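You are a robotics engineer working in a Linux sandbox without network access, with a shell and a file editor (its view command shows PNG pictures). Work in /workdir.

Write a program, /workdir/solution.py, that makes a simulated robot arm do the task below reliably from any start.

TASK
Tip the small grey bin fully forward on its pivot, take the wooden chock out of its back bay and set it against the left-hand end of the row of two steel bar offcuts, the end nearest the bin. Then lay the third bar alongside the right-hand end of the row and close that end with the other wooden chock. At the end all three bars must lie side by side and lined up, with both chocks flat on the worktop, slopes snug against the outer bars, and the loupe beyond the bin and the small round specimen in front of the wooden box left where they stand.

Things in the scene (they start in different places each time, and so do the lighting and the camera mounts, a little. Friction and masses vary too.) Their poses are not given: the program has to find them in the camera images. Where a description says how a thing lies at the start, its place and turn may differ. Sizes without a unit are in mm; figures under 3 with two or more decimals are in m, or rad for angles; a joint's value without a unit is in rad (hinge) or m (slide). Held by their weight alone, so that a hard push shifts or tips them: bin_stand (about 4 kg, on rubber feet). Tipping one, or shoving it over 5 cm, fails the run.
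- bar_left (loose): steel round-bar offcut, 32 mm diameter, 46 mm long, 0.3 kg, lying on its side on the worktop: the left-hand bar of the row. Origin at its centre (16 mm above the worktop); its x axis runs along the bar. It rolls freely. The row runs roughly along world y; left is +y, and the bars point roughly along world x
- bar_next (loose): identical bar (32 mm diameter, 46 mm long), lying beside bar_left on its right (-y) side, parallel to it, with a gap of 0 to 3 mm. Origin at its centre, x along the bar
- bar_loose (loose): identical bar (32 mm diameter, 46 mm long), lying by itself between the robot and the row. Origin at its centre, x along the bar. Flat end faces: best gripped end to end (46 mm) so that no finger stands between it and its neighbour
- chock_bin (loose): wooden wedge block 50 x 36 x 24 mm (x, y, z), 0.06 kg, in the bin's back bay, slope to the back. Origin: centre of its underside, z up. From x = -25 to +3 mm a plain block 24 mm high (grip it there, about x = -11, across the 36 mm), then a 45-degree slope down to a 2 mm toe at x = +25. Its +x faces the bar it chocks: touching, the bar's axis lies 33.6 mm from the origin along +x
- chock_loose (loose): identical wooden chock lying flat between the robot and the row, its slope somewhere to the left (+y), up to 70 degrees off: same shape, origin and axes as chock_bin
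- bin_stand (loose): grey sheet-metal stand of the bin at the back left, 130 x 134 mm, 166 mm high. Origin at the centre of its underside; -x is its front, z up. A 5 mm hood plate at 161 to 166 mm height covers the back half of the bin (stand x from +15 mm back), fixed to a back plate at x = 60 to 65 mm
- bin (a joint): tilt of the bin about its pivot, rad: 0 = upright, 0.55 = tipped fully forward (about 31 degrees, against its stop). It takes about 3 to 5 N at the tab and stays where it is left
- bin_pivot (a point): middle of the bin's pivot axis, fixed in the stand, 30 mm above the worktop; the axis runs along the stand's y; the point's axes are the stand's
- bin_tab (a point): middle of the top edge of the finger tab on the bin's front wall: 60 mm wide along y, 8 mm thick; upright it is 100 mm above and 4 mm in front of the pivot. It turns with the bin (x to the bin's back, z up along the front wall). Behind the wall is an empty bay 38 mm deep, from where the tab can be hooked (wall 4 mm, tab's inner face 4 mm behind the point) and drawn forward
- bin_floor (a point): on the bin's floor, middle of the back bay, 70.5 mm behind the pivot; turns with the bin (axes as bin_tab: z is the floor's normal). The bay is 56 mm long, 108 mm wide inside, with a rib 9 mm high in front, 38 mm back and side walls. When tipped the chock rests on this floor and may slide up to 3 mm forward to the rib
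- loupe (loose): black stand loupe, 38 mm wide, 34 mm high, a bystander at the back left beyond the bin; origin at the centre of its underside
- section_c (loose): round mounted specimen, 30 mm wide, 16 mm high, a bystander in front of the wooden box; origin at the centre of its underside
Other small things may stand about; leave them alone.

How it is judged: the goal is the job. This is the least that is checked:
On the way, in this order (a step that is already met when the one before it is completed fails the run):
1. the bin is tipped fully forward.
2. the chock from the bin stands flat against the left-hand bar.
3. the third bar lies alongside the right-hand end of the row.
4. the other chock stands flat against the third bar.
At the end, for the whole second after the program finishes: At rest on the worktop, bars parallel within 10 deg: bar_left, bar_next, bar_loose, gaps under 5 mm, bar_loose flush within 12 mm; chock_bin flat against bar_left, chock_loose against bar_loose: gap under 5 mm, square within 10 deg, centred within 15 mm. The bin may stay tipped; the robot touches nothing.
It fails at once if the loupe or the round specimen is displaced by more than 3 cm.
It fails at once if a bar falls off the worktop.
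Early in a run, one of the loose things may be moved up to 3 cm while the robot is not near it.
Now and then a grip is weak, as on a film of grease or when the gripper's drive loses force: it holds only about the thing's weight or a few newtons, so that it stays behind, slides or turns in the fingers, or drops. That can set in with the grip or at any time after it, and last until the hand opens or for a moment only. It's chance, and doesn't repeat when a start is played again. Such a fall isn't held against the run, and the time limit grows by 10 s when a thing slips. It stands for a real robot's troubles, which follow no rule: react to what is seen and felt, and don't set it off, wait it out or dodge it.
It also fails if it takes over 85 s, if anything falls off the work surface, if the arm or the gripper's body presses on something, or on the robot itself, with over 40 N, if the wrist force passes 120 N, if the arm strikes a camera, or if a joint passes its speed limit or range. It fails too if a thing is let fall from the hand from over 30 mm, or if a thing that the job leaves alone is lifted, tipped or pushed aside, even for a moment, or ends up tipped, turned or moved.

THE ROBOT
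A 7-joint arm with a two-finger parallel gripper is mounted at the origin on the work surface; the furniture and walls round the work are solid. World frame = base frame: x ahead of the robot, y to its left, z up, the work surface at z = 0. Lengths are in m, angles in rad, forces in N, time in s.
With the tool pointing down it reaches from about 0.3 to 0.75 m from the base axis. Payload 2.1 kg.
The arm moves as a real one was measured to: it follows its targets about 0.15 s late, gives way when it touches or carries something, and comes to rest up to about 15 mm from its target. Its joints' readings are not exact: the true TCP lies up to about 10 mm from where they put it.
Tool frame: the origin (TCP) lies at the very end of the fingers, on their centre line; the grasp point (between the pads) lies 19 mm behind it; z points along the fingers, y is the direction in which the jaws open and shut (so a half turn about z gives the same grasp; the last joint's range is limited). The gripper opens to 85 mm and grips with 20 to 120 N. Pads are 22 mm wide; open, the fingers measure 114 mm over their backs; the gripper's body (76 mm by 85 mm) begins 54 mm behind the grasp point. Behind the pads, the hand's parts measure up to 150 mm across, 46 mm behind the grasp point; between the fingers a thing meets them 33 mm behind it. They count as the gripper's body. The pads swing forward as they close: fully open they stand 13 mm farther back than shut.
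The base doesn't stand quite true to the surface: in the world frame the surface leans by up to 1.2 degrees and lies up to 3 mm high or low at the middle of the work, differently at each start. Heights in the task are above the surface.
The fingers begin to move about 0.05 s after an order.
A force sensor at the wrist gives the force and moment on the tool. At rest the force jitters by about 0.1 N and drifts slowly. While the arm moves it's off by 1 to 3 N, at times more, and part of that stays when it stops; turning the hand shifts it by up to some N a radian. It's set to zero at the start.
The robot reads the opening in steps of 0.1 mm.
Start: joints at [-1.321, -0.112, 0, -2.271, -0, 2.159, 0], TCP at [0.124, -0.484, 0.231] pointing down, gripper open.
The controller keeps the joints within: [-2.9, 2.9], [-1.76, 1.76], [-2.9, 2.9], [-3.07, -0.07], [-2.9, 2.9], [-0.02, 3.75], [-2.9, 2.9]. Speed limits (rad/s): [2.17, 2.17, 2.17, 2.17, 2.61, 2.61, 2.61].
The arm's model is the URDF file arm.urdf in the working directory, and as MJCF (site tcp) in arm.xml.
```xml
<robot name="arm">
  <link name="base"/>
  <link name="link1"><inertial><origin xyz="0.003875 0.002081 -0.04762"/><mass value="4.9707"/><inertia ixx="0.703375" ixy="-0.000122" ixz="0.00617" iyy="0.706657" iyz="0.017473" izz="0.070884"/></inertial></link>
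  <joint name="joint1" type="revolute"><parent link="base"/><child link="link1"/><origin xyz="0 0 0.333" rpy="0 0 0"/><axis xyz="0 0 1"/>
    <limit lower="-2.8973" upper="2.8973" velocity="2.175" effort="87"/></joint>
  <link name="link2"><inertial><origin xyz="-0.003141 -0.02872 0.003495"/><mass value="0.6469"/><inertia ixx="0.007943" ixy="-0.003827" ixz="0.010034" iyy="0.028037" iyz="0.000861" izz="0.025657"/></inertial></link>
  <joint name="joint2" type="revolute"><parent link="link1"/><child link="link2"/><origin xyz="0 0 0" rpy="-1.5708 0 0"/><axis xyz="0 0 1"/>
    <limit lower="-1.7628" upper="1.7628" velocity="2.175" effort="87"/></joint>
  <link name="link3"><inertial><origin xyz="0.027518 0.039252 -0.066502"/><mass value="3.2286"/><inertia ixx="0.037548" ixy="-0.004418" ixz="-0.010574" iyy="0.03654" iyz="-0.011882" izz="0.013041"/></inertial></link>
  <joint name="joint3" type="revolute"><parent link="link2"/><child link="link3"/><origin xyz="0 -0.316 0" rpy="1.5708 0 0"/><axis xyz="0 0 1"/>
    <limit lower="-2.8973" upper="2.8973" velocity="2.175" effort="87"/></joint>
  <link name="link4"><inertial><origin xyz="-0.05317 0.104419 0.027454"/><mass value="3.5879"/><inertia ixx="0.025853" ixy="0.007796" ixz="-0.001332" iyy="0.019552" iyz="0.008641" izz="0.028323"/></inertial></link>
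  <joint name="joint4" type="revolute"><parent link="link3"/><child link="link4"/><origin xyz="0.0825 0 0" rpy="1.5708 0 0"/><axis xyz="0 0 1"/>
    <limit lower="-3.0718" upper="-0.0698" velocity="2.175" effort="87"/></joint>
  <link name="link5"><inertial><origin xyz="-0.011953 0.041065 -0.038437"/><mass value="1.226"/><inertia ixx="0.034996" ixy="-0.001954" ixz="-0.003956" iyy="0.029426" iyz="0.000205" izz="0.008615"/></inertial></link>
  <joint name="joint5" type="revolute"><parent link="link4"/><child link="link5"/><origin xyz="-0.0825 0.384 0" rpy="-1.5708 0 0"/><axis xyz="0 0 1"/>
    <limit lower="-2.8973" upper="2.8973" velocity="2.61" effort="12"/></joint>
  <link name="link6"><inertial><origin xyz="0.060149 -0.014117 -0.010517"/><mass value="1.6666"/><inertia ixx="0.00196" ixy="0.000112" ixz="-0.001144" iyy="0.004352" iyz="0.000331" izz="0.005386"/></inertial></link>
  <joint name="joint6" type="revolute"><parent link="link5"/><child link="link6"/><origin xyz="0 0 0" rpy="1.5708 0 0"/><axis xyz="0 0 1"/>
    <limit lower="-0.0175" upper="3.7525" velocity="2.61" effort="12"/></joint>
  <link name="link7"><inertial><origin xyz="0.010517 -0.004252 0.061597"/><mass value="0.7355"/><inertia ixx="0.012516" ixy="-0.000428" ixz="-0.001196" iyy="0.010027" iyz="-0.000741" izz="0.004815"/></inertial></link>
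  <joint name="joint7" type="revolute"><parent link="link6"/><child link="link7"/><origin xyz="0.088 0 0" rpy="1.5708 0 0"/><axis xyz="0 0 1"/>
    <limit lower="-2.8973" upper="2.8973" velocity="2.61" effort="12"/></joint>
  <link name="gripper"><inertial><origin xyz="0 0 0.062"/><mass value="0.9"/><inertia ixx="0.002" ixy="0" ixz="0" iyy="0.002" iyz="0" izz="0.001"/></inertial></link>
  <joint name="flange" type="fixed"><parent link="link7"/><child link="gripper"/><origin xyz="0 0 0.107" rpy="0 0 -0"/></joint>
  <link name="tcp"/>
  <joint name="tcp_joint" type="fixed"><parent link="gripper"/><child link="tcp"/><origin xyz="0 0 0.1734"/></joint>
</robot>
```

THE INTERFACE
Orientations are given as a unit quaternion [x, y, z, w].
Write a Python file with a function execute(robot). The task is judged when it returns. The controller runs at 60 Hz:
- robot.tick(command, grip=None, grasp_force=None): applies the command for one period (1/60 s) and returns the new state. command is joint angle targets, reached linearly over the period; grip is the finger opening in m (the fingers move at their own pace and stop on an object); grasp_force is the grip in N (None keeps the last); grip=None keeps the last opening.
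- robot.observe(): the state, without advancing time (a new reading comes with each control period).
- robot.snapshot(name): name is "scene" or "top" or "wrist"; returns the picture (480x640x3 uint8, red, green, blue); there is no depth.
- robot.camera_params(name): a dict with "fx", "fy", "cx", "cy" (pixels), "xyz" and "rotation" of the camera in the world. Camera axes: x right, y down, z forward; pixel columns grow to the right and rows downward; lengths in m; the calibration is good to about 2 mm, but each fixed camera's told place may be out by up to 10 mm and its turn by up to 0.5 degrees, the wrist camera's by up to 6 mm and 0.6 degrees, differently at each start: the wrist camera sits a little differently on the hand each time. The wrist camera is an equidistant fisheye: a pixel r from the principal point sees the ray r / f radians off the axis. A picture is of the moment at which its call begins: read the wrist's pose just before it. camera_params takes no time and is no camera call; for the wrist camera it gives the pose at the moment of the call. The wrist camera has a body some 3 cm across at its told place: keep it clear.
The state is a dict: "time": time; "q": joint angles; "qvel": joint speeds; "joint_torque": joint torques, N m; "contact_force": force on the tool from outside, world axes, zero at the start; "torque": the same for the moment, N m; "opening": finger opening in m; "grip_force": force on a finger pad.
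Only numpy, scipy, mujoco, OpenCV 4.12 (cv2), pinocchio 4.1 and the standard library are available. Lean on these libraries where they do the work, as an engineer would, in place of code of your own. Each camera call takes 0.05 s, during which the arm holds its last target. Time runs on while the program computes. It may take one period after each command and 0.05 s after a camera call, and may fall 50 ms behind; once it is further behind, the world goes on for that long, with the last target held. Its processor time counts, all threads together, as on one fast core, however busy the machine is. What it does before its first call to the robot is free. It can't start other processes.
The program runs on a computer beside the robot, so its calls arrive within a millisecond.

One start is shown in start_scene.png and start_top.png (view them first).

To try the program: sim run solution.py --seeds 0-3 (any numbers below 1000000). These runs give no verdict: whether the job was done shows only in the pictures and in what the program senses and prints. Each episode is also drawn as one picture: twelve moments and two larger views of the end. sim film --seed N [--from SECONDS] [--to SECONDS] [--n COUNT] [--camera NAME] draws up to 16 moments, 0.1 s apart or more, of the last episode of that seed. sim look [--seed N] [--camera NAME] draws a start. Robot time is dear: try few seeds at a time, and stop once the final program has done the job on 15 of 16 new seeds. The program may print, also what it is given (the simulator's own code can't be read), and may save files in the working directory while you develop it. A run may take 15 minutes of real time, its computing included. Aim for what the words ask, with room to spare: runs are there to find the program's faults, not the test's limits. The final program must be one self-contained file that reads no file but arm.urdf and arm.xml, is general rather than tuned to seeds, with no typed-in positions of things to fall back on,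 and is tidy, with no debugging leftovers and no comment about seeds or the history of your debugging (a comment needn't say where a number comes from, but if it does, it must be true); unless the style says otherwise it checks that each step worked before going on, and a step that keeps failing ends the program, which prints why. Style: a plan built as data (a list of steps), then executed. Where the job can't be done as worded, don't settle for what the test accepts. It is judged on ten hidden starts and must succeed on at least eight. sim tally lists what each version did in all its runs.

View /workdir/start_scene.png

View /workdir/start_top.png

```bash
cd /workdir; ls -la; cat arm.xml; sim --help; sim run --help; sim look --help; sim film --help; nproc; python3 -V
```

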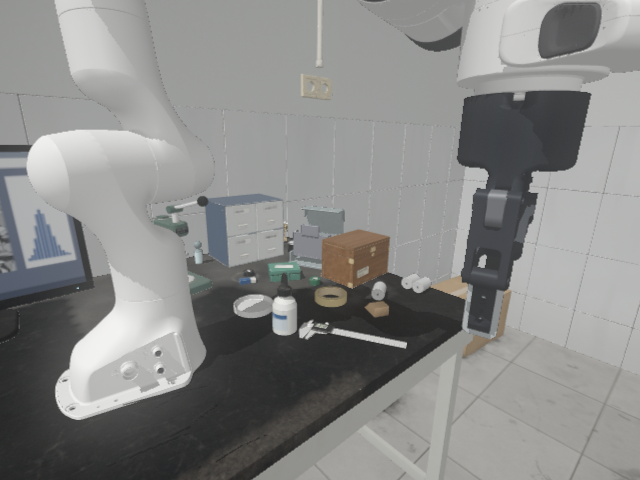

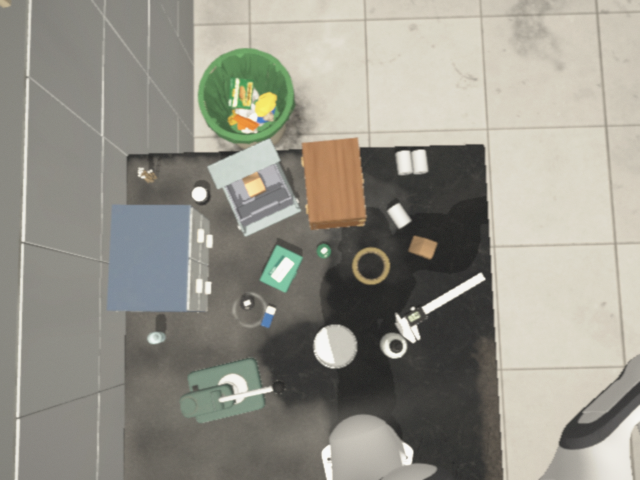

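```text
total 700
drwxr-xr-x  3 agent agent   4096 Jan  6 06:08 .
drwxr-xr-x 23 root  root    4096 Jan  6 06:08 ..
-rw-r--r--  1 agent agent   3563 Jan  1  1970 arm.urdf
-rw-r--r--  1 agent agent   2535 Jan  1  1970 arm.xml
drwxr-xr-x  2 agent agent   4096 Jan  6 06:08 pics
-rw-r--r--  1 agent agent 314463 Jan  1  1970 start_scene.png
-rw-r--r--  1 agent agent 377663 Jan  1  1970 start_top.png
<mujoco model="arm">
  <compiler angle="radian" eulerseq="XYZ"/>
  <worldbody>
    <body name="link1" pos="0 0 0.333" euler="0 0 0">
      <joint name="joint1" axis="0 0 1" range="-2.8973 2.8973" armature="0.135"/>
      <inertial pos="0.003875 0.002081 -0.04762" mass="4.9707" fullinertia="0.703375 0.706657 0.070884 -0.000122 0.00617 0.017473"/>
      <body name="link2" pos="0 0 0" euler="-1.5708 0 0">
        <joint name="joint2" axis="0 0 1" range="-1.7628 1.7628" armature="0.271"/>
        <inertial pos="-0.003141 -0.02872 0.003495" mass="0.6469" fullinertia="0.007943 0.028037 0.025657 -0.003827 0.010034 0.000861"/>
        <body name="link3" pos="0 -0.316 0" euler="1.5708 0 0">
          <joint name="joint3" axis="0 0 1" range="-2.8973 2.8973" armature="0.0984"/>
          <inertial pos="0.027518 0.039252 -0.066502" mass="3.2286" fullinertia="0.037548 0.03654 0.013041 -0.004418 -0.010574 -0.011882"/>
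          <body name="link4" pos="0.0825 0 0" euler="1.5708 0 0">
            <joint name="joint4" axis="0 0 1" range="-3.0718 -0.0698" armature="0.0771"/>
            <inertial pos="-0.05317 0.104419 0.027454" mass="3.5879" fullinertia="0.025853 0.019552 0.028323 0.007796 -0.001332 0.008641"/>
            <body name="link5" pos="-0.0825 0.384 0" euler="-1.5708 0 0">
              <joint name="joint5" axis="0 0 1" range="-2.8973 2.8973" armature="0.0378"/>
              <inertial pos="-0.011953 0.041065 -0.038437" mass="1.226" fullinertia="0.034996 0.029426 0.008615 -0.001954 -0.003956 0.000205"/>
              <body name="link6" pos="0 0 0" euler="1.5708 0 0">
                <joint name="joint6" axis="0 0 1" range="-0.0175 3.7525" armature="0.0402"/>
                <inertial pos="0.060149 -0.014117 -0.010517" mass="1.6666" fullinertia="0.00196 0.004352 0.005386 0.000112 -0.001144 0.000331"/>
                <body name="link7" pos="0.088 0 0" euler="1.5708 0 0">
                  <joint name="joint7" axis="0 0 1" range="-2.8973 2.8973" armature="0.0228"/>
                  <inertial pos="0.010517 -0.004252 0.061597" mass="0.7355" fullinertia="0.012516 0.010027 0.004815 -0.000428 -0.001196 -0.000741"/>
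                  <body name="gripper" pos="0 0 0.107" euler="0 0 -0">
                    <inertial pos="0 0 0.062" mass="0.9" diaginertia="0.002 0.002 0.001"/>
                    <site name="tcp" pos="0 0 0.1734"/>
                  </body>
                </body>
              </body>
            </body>
          </body>
        </body>
      </body>
    </body>
  </worldbody>
</mujoco>usage: sim [-h] {run,look,film,tally} ...

positional arguments:
  {run,look,film,tally}

options:
  -h, --help            show this help message and exit
usage: sim run [-h] [--seeds SEEDS] [--film] program

positional arguments:
  program

options:
  -h, --help     show this help message and exit
  --seeds SEEDS
  --film
usage: sim look [-h] [--seed SEED] [--camera CAMERA]

options:
  -h, --help       show this help message and exit
  --seed SEED
  --camera CAMERA
usage: sim film [-h] [--seed SEED] [--from START] [--to STOP] [--n N]
                [--camera CAMERA]

options:
  -h, --help       show this help message and exit
  --seed SEED
  --from START
  --to STOP
  --n N
  --camera CAMERA
4
Python 3.13.15
```

```bash
cd /workdir; for s in 0 1 2 3 4 5; do sim look --seed $s --camera top; done; sim look --seed 0 --camera wrist; sim look --seed 0; ls pics; sim tally; python3 -c "import matplotlib, PIL"
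```

```text
picture: /workdir/pics/look_1.png
picture: /workdir/pics/look_2.png
picture: /workdir/pics/look_3.png
picture: /workdir/pics/look_4.png
picture: /workdir/pics/look_5.png
picture: /workdir/pics/look_6.png
picture: /workdir/pics/look_7.png
picture: /workdir/pics/look_8.png
look_1.png
look_2.png
look_3.png
look_4.png
look_5.png
look_6.png
look_7.png
look_8.png
no runs yet
Traceback (most recent call last):
  File "<string>", line 1, in <module>
    import matplotlib, PIL
ModuleNotFoundError: No module named 'matplotlib'
```

```bash
cd /workdir; mkdir -p dev; python3 -c "
import cv2,numpy as np
ims=[cv2.imread(f'pics/look_{i}.png') for i in range(1,9)]
print([i.shape for i in ims])
c=[cv2.resize(i[110:370,150:510],None,fx=2,fy=2,interpolation=cv2.INTER_CUBIC) for i in ims[:6]]
cv2.imwrite('dev/a.png',np.vstack([np.hstack(c[:2]),np.hstack(c[2:4]),np.hstack(c[4:])]))
"
```

View /workdir/dev/a.png

View /workdir/pics/look_7.png

```text
[(480, 640, 3), (480, 640, 3), (480, 640, 3), (480, 640, 3), (480, 640, 3), (480, 640, 3), (480, 640, 3), (480, 640, 3)]
```

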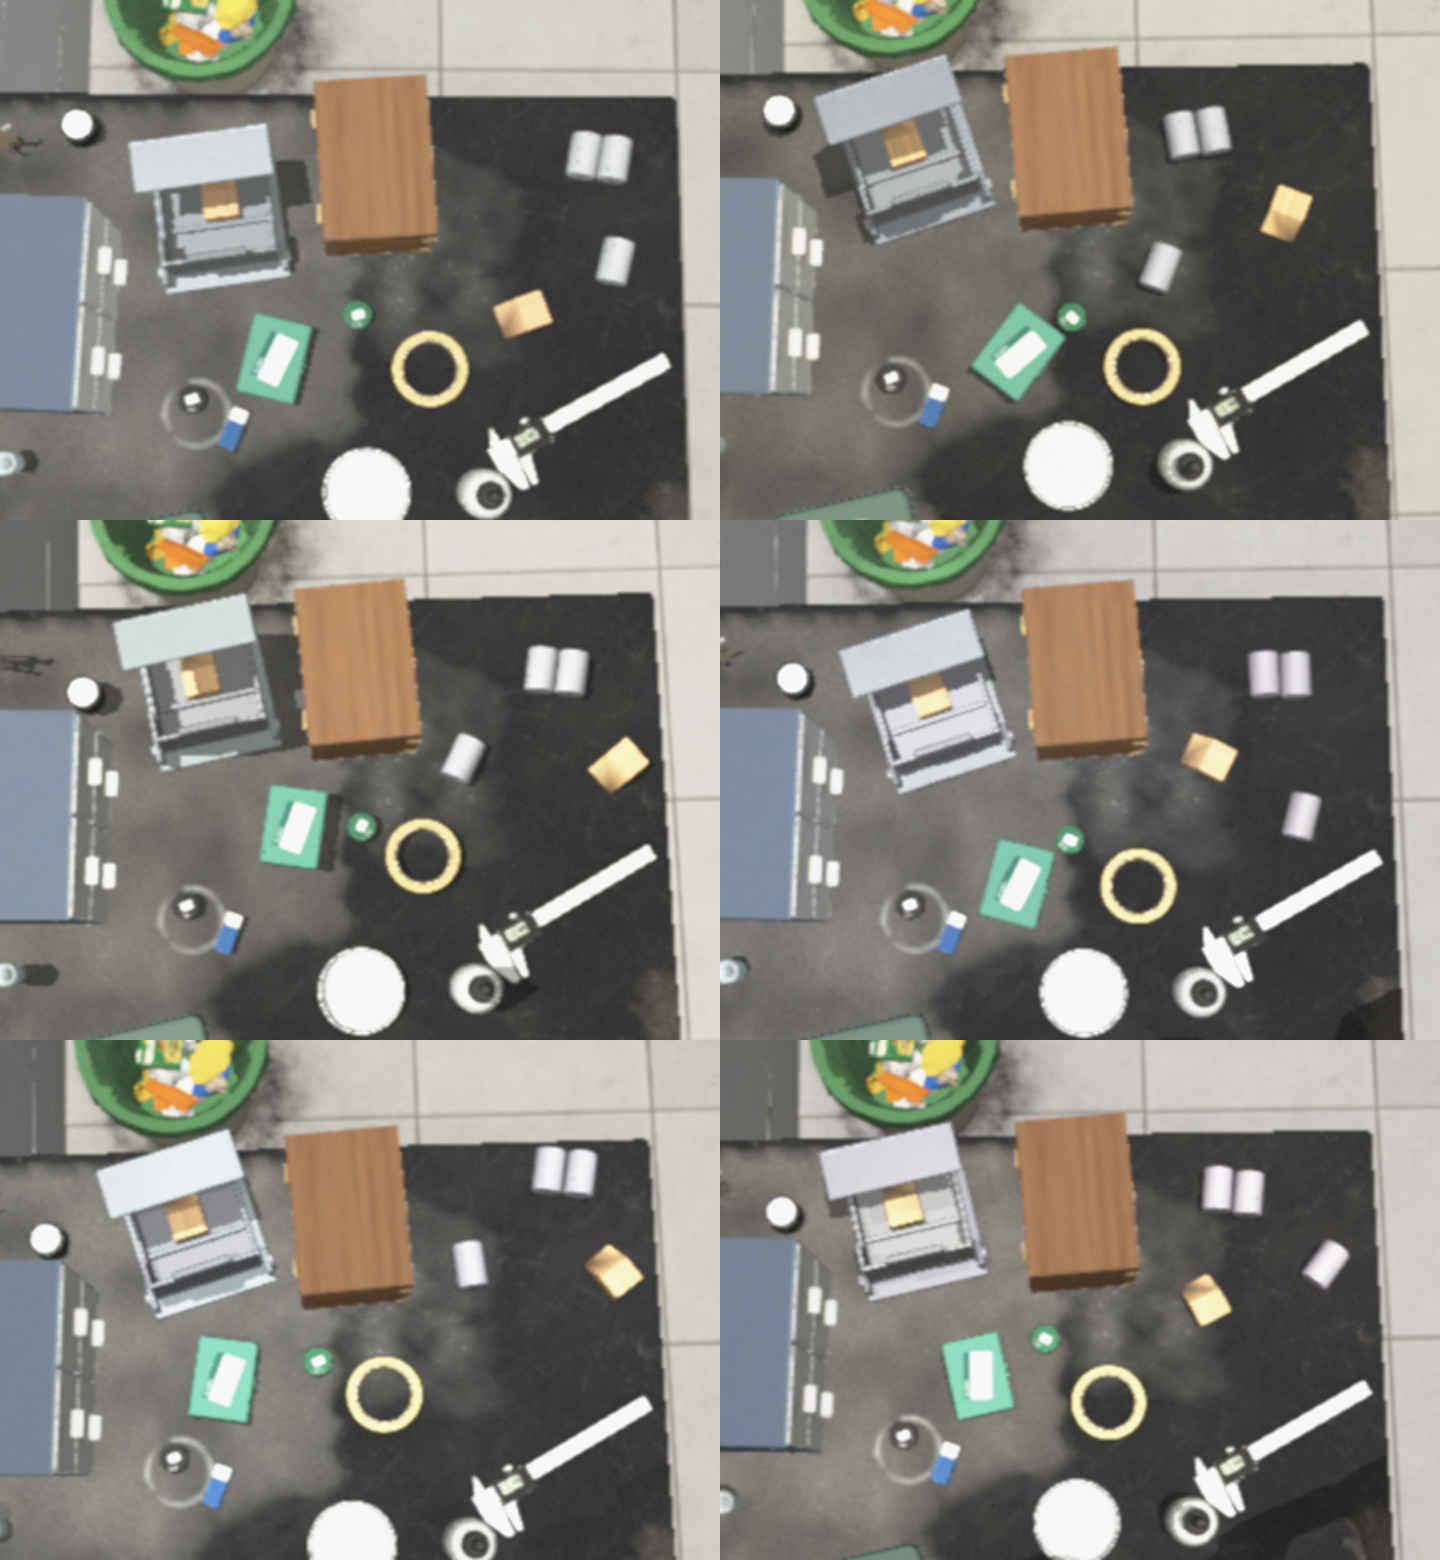

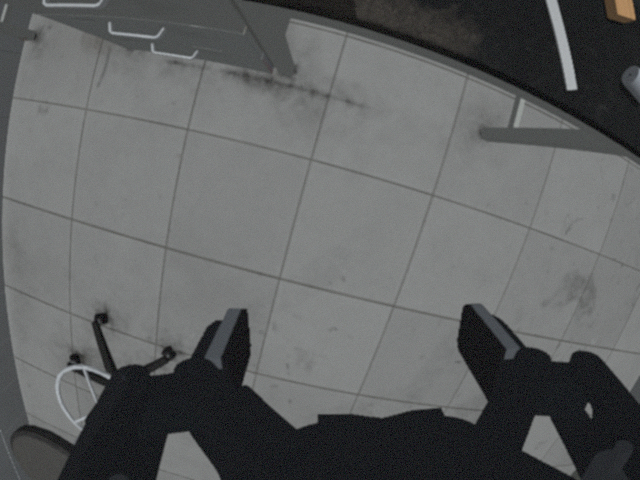

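```bash
cd /workdir; cat > dev/p0.py <<'E'
import numpy as np, mujoco, pickle, os
from scipy.spatial.transform import Rotation as Rot
def execute(robot):
    s=robot.observe(); print(s)
    m=mujoco.MjModel.from_xml_path('arm.xml'); d=mujoco.MjData(m)
    d.qpos[:]=s['q']; mujoco.mj_kinematics(m,d)
    p=d.site_xpos[0].copy(); R=d.site_xmat[0].reshape(3,3).copy()
    print(p,R)
    out={}
    for n in ['scene','top','wrist']:
        c=robot.camera_params(n); print(n,c)
        out[n]=(c,robot.snapshot(n))
    print(R.T@(np.array(c['xyz'])-p), R.T@Rot.from_quat(c['rotation']).as_matrix())
    print(os.getcwd())
    pickle.dump(out,open('dev/p0.pkl','wb'))
E
sim run dev/p0.py --seeds 0-1
```

```text
seed 0: ran (1.45 s)
  peaks (forces smoothed over 0.04 s; joint_speed as a share of its limit): {'wrist_N': 0.08, 'joint_speed': 0.0}
  printed:
    {'time': 0.0, 'q': array([-1.32102498e+00, -1.09577584e-01,  4.76029546e-05, -2.27027599e+00,
           -2.21659066e-07,  2.15914352e+00,  4.69111667e-05]), 'qvel': array([-8.95861937e-04, -1.79948506e-04, -8.04451418e-04, -2.40783648e-04,
            4.14984417e-04,  1.51625551e-03, -1.16422025e-05]), 'joint_torque': array([ -0.09291147, -26.22033861,  -0.1933468 ,  22.72674863,
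             0.58320252,   2.51359046,  -0.04694838]), 'contact_force': array([0., 0., 0.]), 'torque': array([-0.00208955, -0.0013516 , -0.00314301]), 'grip_force': 0.0, 'opening': 0.085342}
    [ 0.12361931 -0.48448459  0.23053604] [[ 2.47183397e-01 -9.68968638e-01 -3.82560212e-04]
     [-9.68967466e-01 -2.47183693e-01  1.50709079e-03]
     [-1.55488636e-03 -1.83942137e-06 -9.99998791e-01]]
    scene {'fx': 343.94427191134974, 'fy': 343.94427191134974, 'cx': 320.2000840195983, 'cy': 240.2863588025645, 'xyz': array([-0.14617881, -0.608216  ,  0.35547559]), 'rotation': array([ 0.74017313, -0.2961762 ,  0.19958712, -0.56972658])}
    top {'fx': 656.8343662374394, 'fy': 656.8343662374394, 'cx': 319.0282774490306, 'cy': 238.5049058869921, 'xyz': array([0.28003071, 0.07740639, 1.40820982]), 'rotation': array([-0.70514406,  0.70574509, -0.04504383,  0.05164082])}
    wrist {'fx': 371.64829954431775, 'fy': 371.64829954431775, 'cx': 321.960918144673, 'cy': 238.40585518761068, 'xyz': array([ 0.09473935, -0.41865486,  0.37250966]), 'rotation': array([0.98246493, 0.1237122 , 0.01704669, 0.13844622])}
    [-0.07114626  0.01171148 -0.14186319] [[-6.41067598e-04  9.60653345e-01  2.77749419e-01]
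     [-9.99999504e-01 -8.27559980e-04  5.54208116e-04]
     [ 7.62256185e-04 -2.77748926e-01  9.60653399e-01]]
    /workdir
seed 1: ran (1.45 s)
  peaks (forces smoothed over 0.04 s; joint_speed as a share of its limit): {'wrist_N': 0.1, 'joint_speed': 0.0}
  printed:
    {'time': 0.0, 'q': array([-1.32099524e+00, -1.09559509e-01, -3.13974423e-06, -2.27030763e+00,
            8.35425435e-06,  2.15921846e+00, -1.25586911e-05]), 'qvel': array([-0.00091722,  0.00063548,  0.00068551,  0.00115247,  0.0006639 ,
            0.00064399,  0.00051233]), 'joint_torque': array([  0.4160161 , -26.38587293,   0.37053199,  22.68989874,
             0.60937917,   2.50669504,  -0.04919048]), 'contact_force': array([0., 0., 0.]), 'torque': array([ 0.00310155, -0.00709621,  0.00209949]), 'grip_force': 0.0, 'opening': 0.085342}
    [ 0.12361278 -0.48449214  0.23051925] [[ 2.47216368e-01 -9.68960234e-01 -3.64003803e-04]
     [-9.68959095e-01 -2.47216636e-01  1.48579070e-03]
     [-1.52965990e-03 -1.46069849e-05 -9.99998830e-01]]
    scene {'fx': 343.94427191134974, 'fy': 343.94427191134974, 'cx': 320.2000840195983, 'cy': 240.2863588025645, 'xyz': array([-0.1223732 , -0.5842672 ,  0.36908175]), 'rotation': array([ 0.74961267, -0.29127232,  0.20606058, -0.55747675])}
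    top {'fx': 656.8343662374394, 'fy': 656.8343662374394, 'cx': 319.0282774490306, 'cy': 238.5049058869921, 'xyz': array([0.29753843, 0.08543294, 1.40023294]), 'rotation': array([-0.6995949 ,  0.71290943, -0.03556682,  0.0325904 ])}
    wrist {'fx': 371.64829954431775, 'fy': 371.64829954431775, 'cx': 321.960918144673, 'cy': 238.40585518761068, 'xyz': array([ 0.09473078, -0.41865495,  0.37251367]), 'rotation': array([0.98246531, 0.12370738, 0.01704672, 0.13844788])}
    [-0.07115085  0.01170738 -0.14188592] [[-5.97456714e-04  9.60659459e-01  2.77728367e-01]
     [-9.99999522e-01 -7.88897470e-04  5.77562134e-04]
     [ 7.73939734e-04 -2.77727889e-01  9.60659472e-01]]
    /workdir
2 run
```

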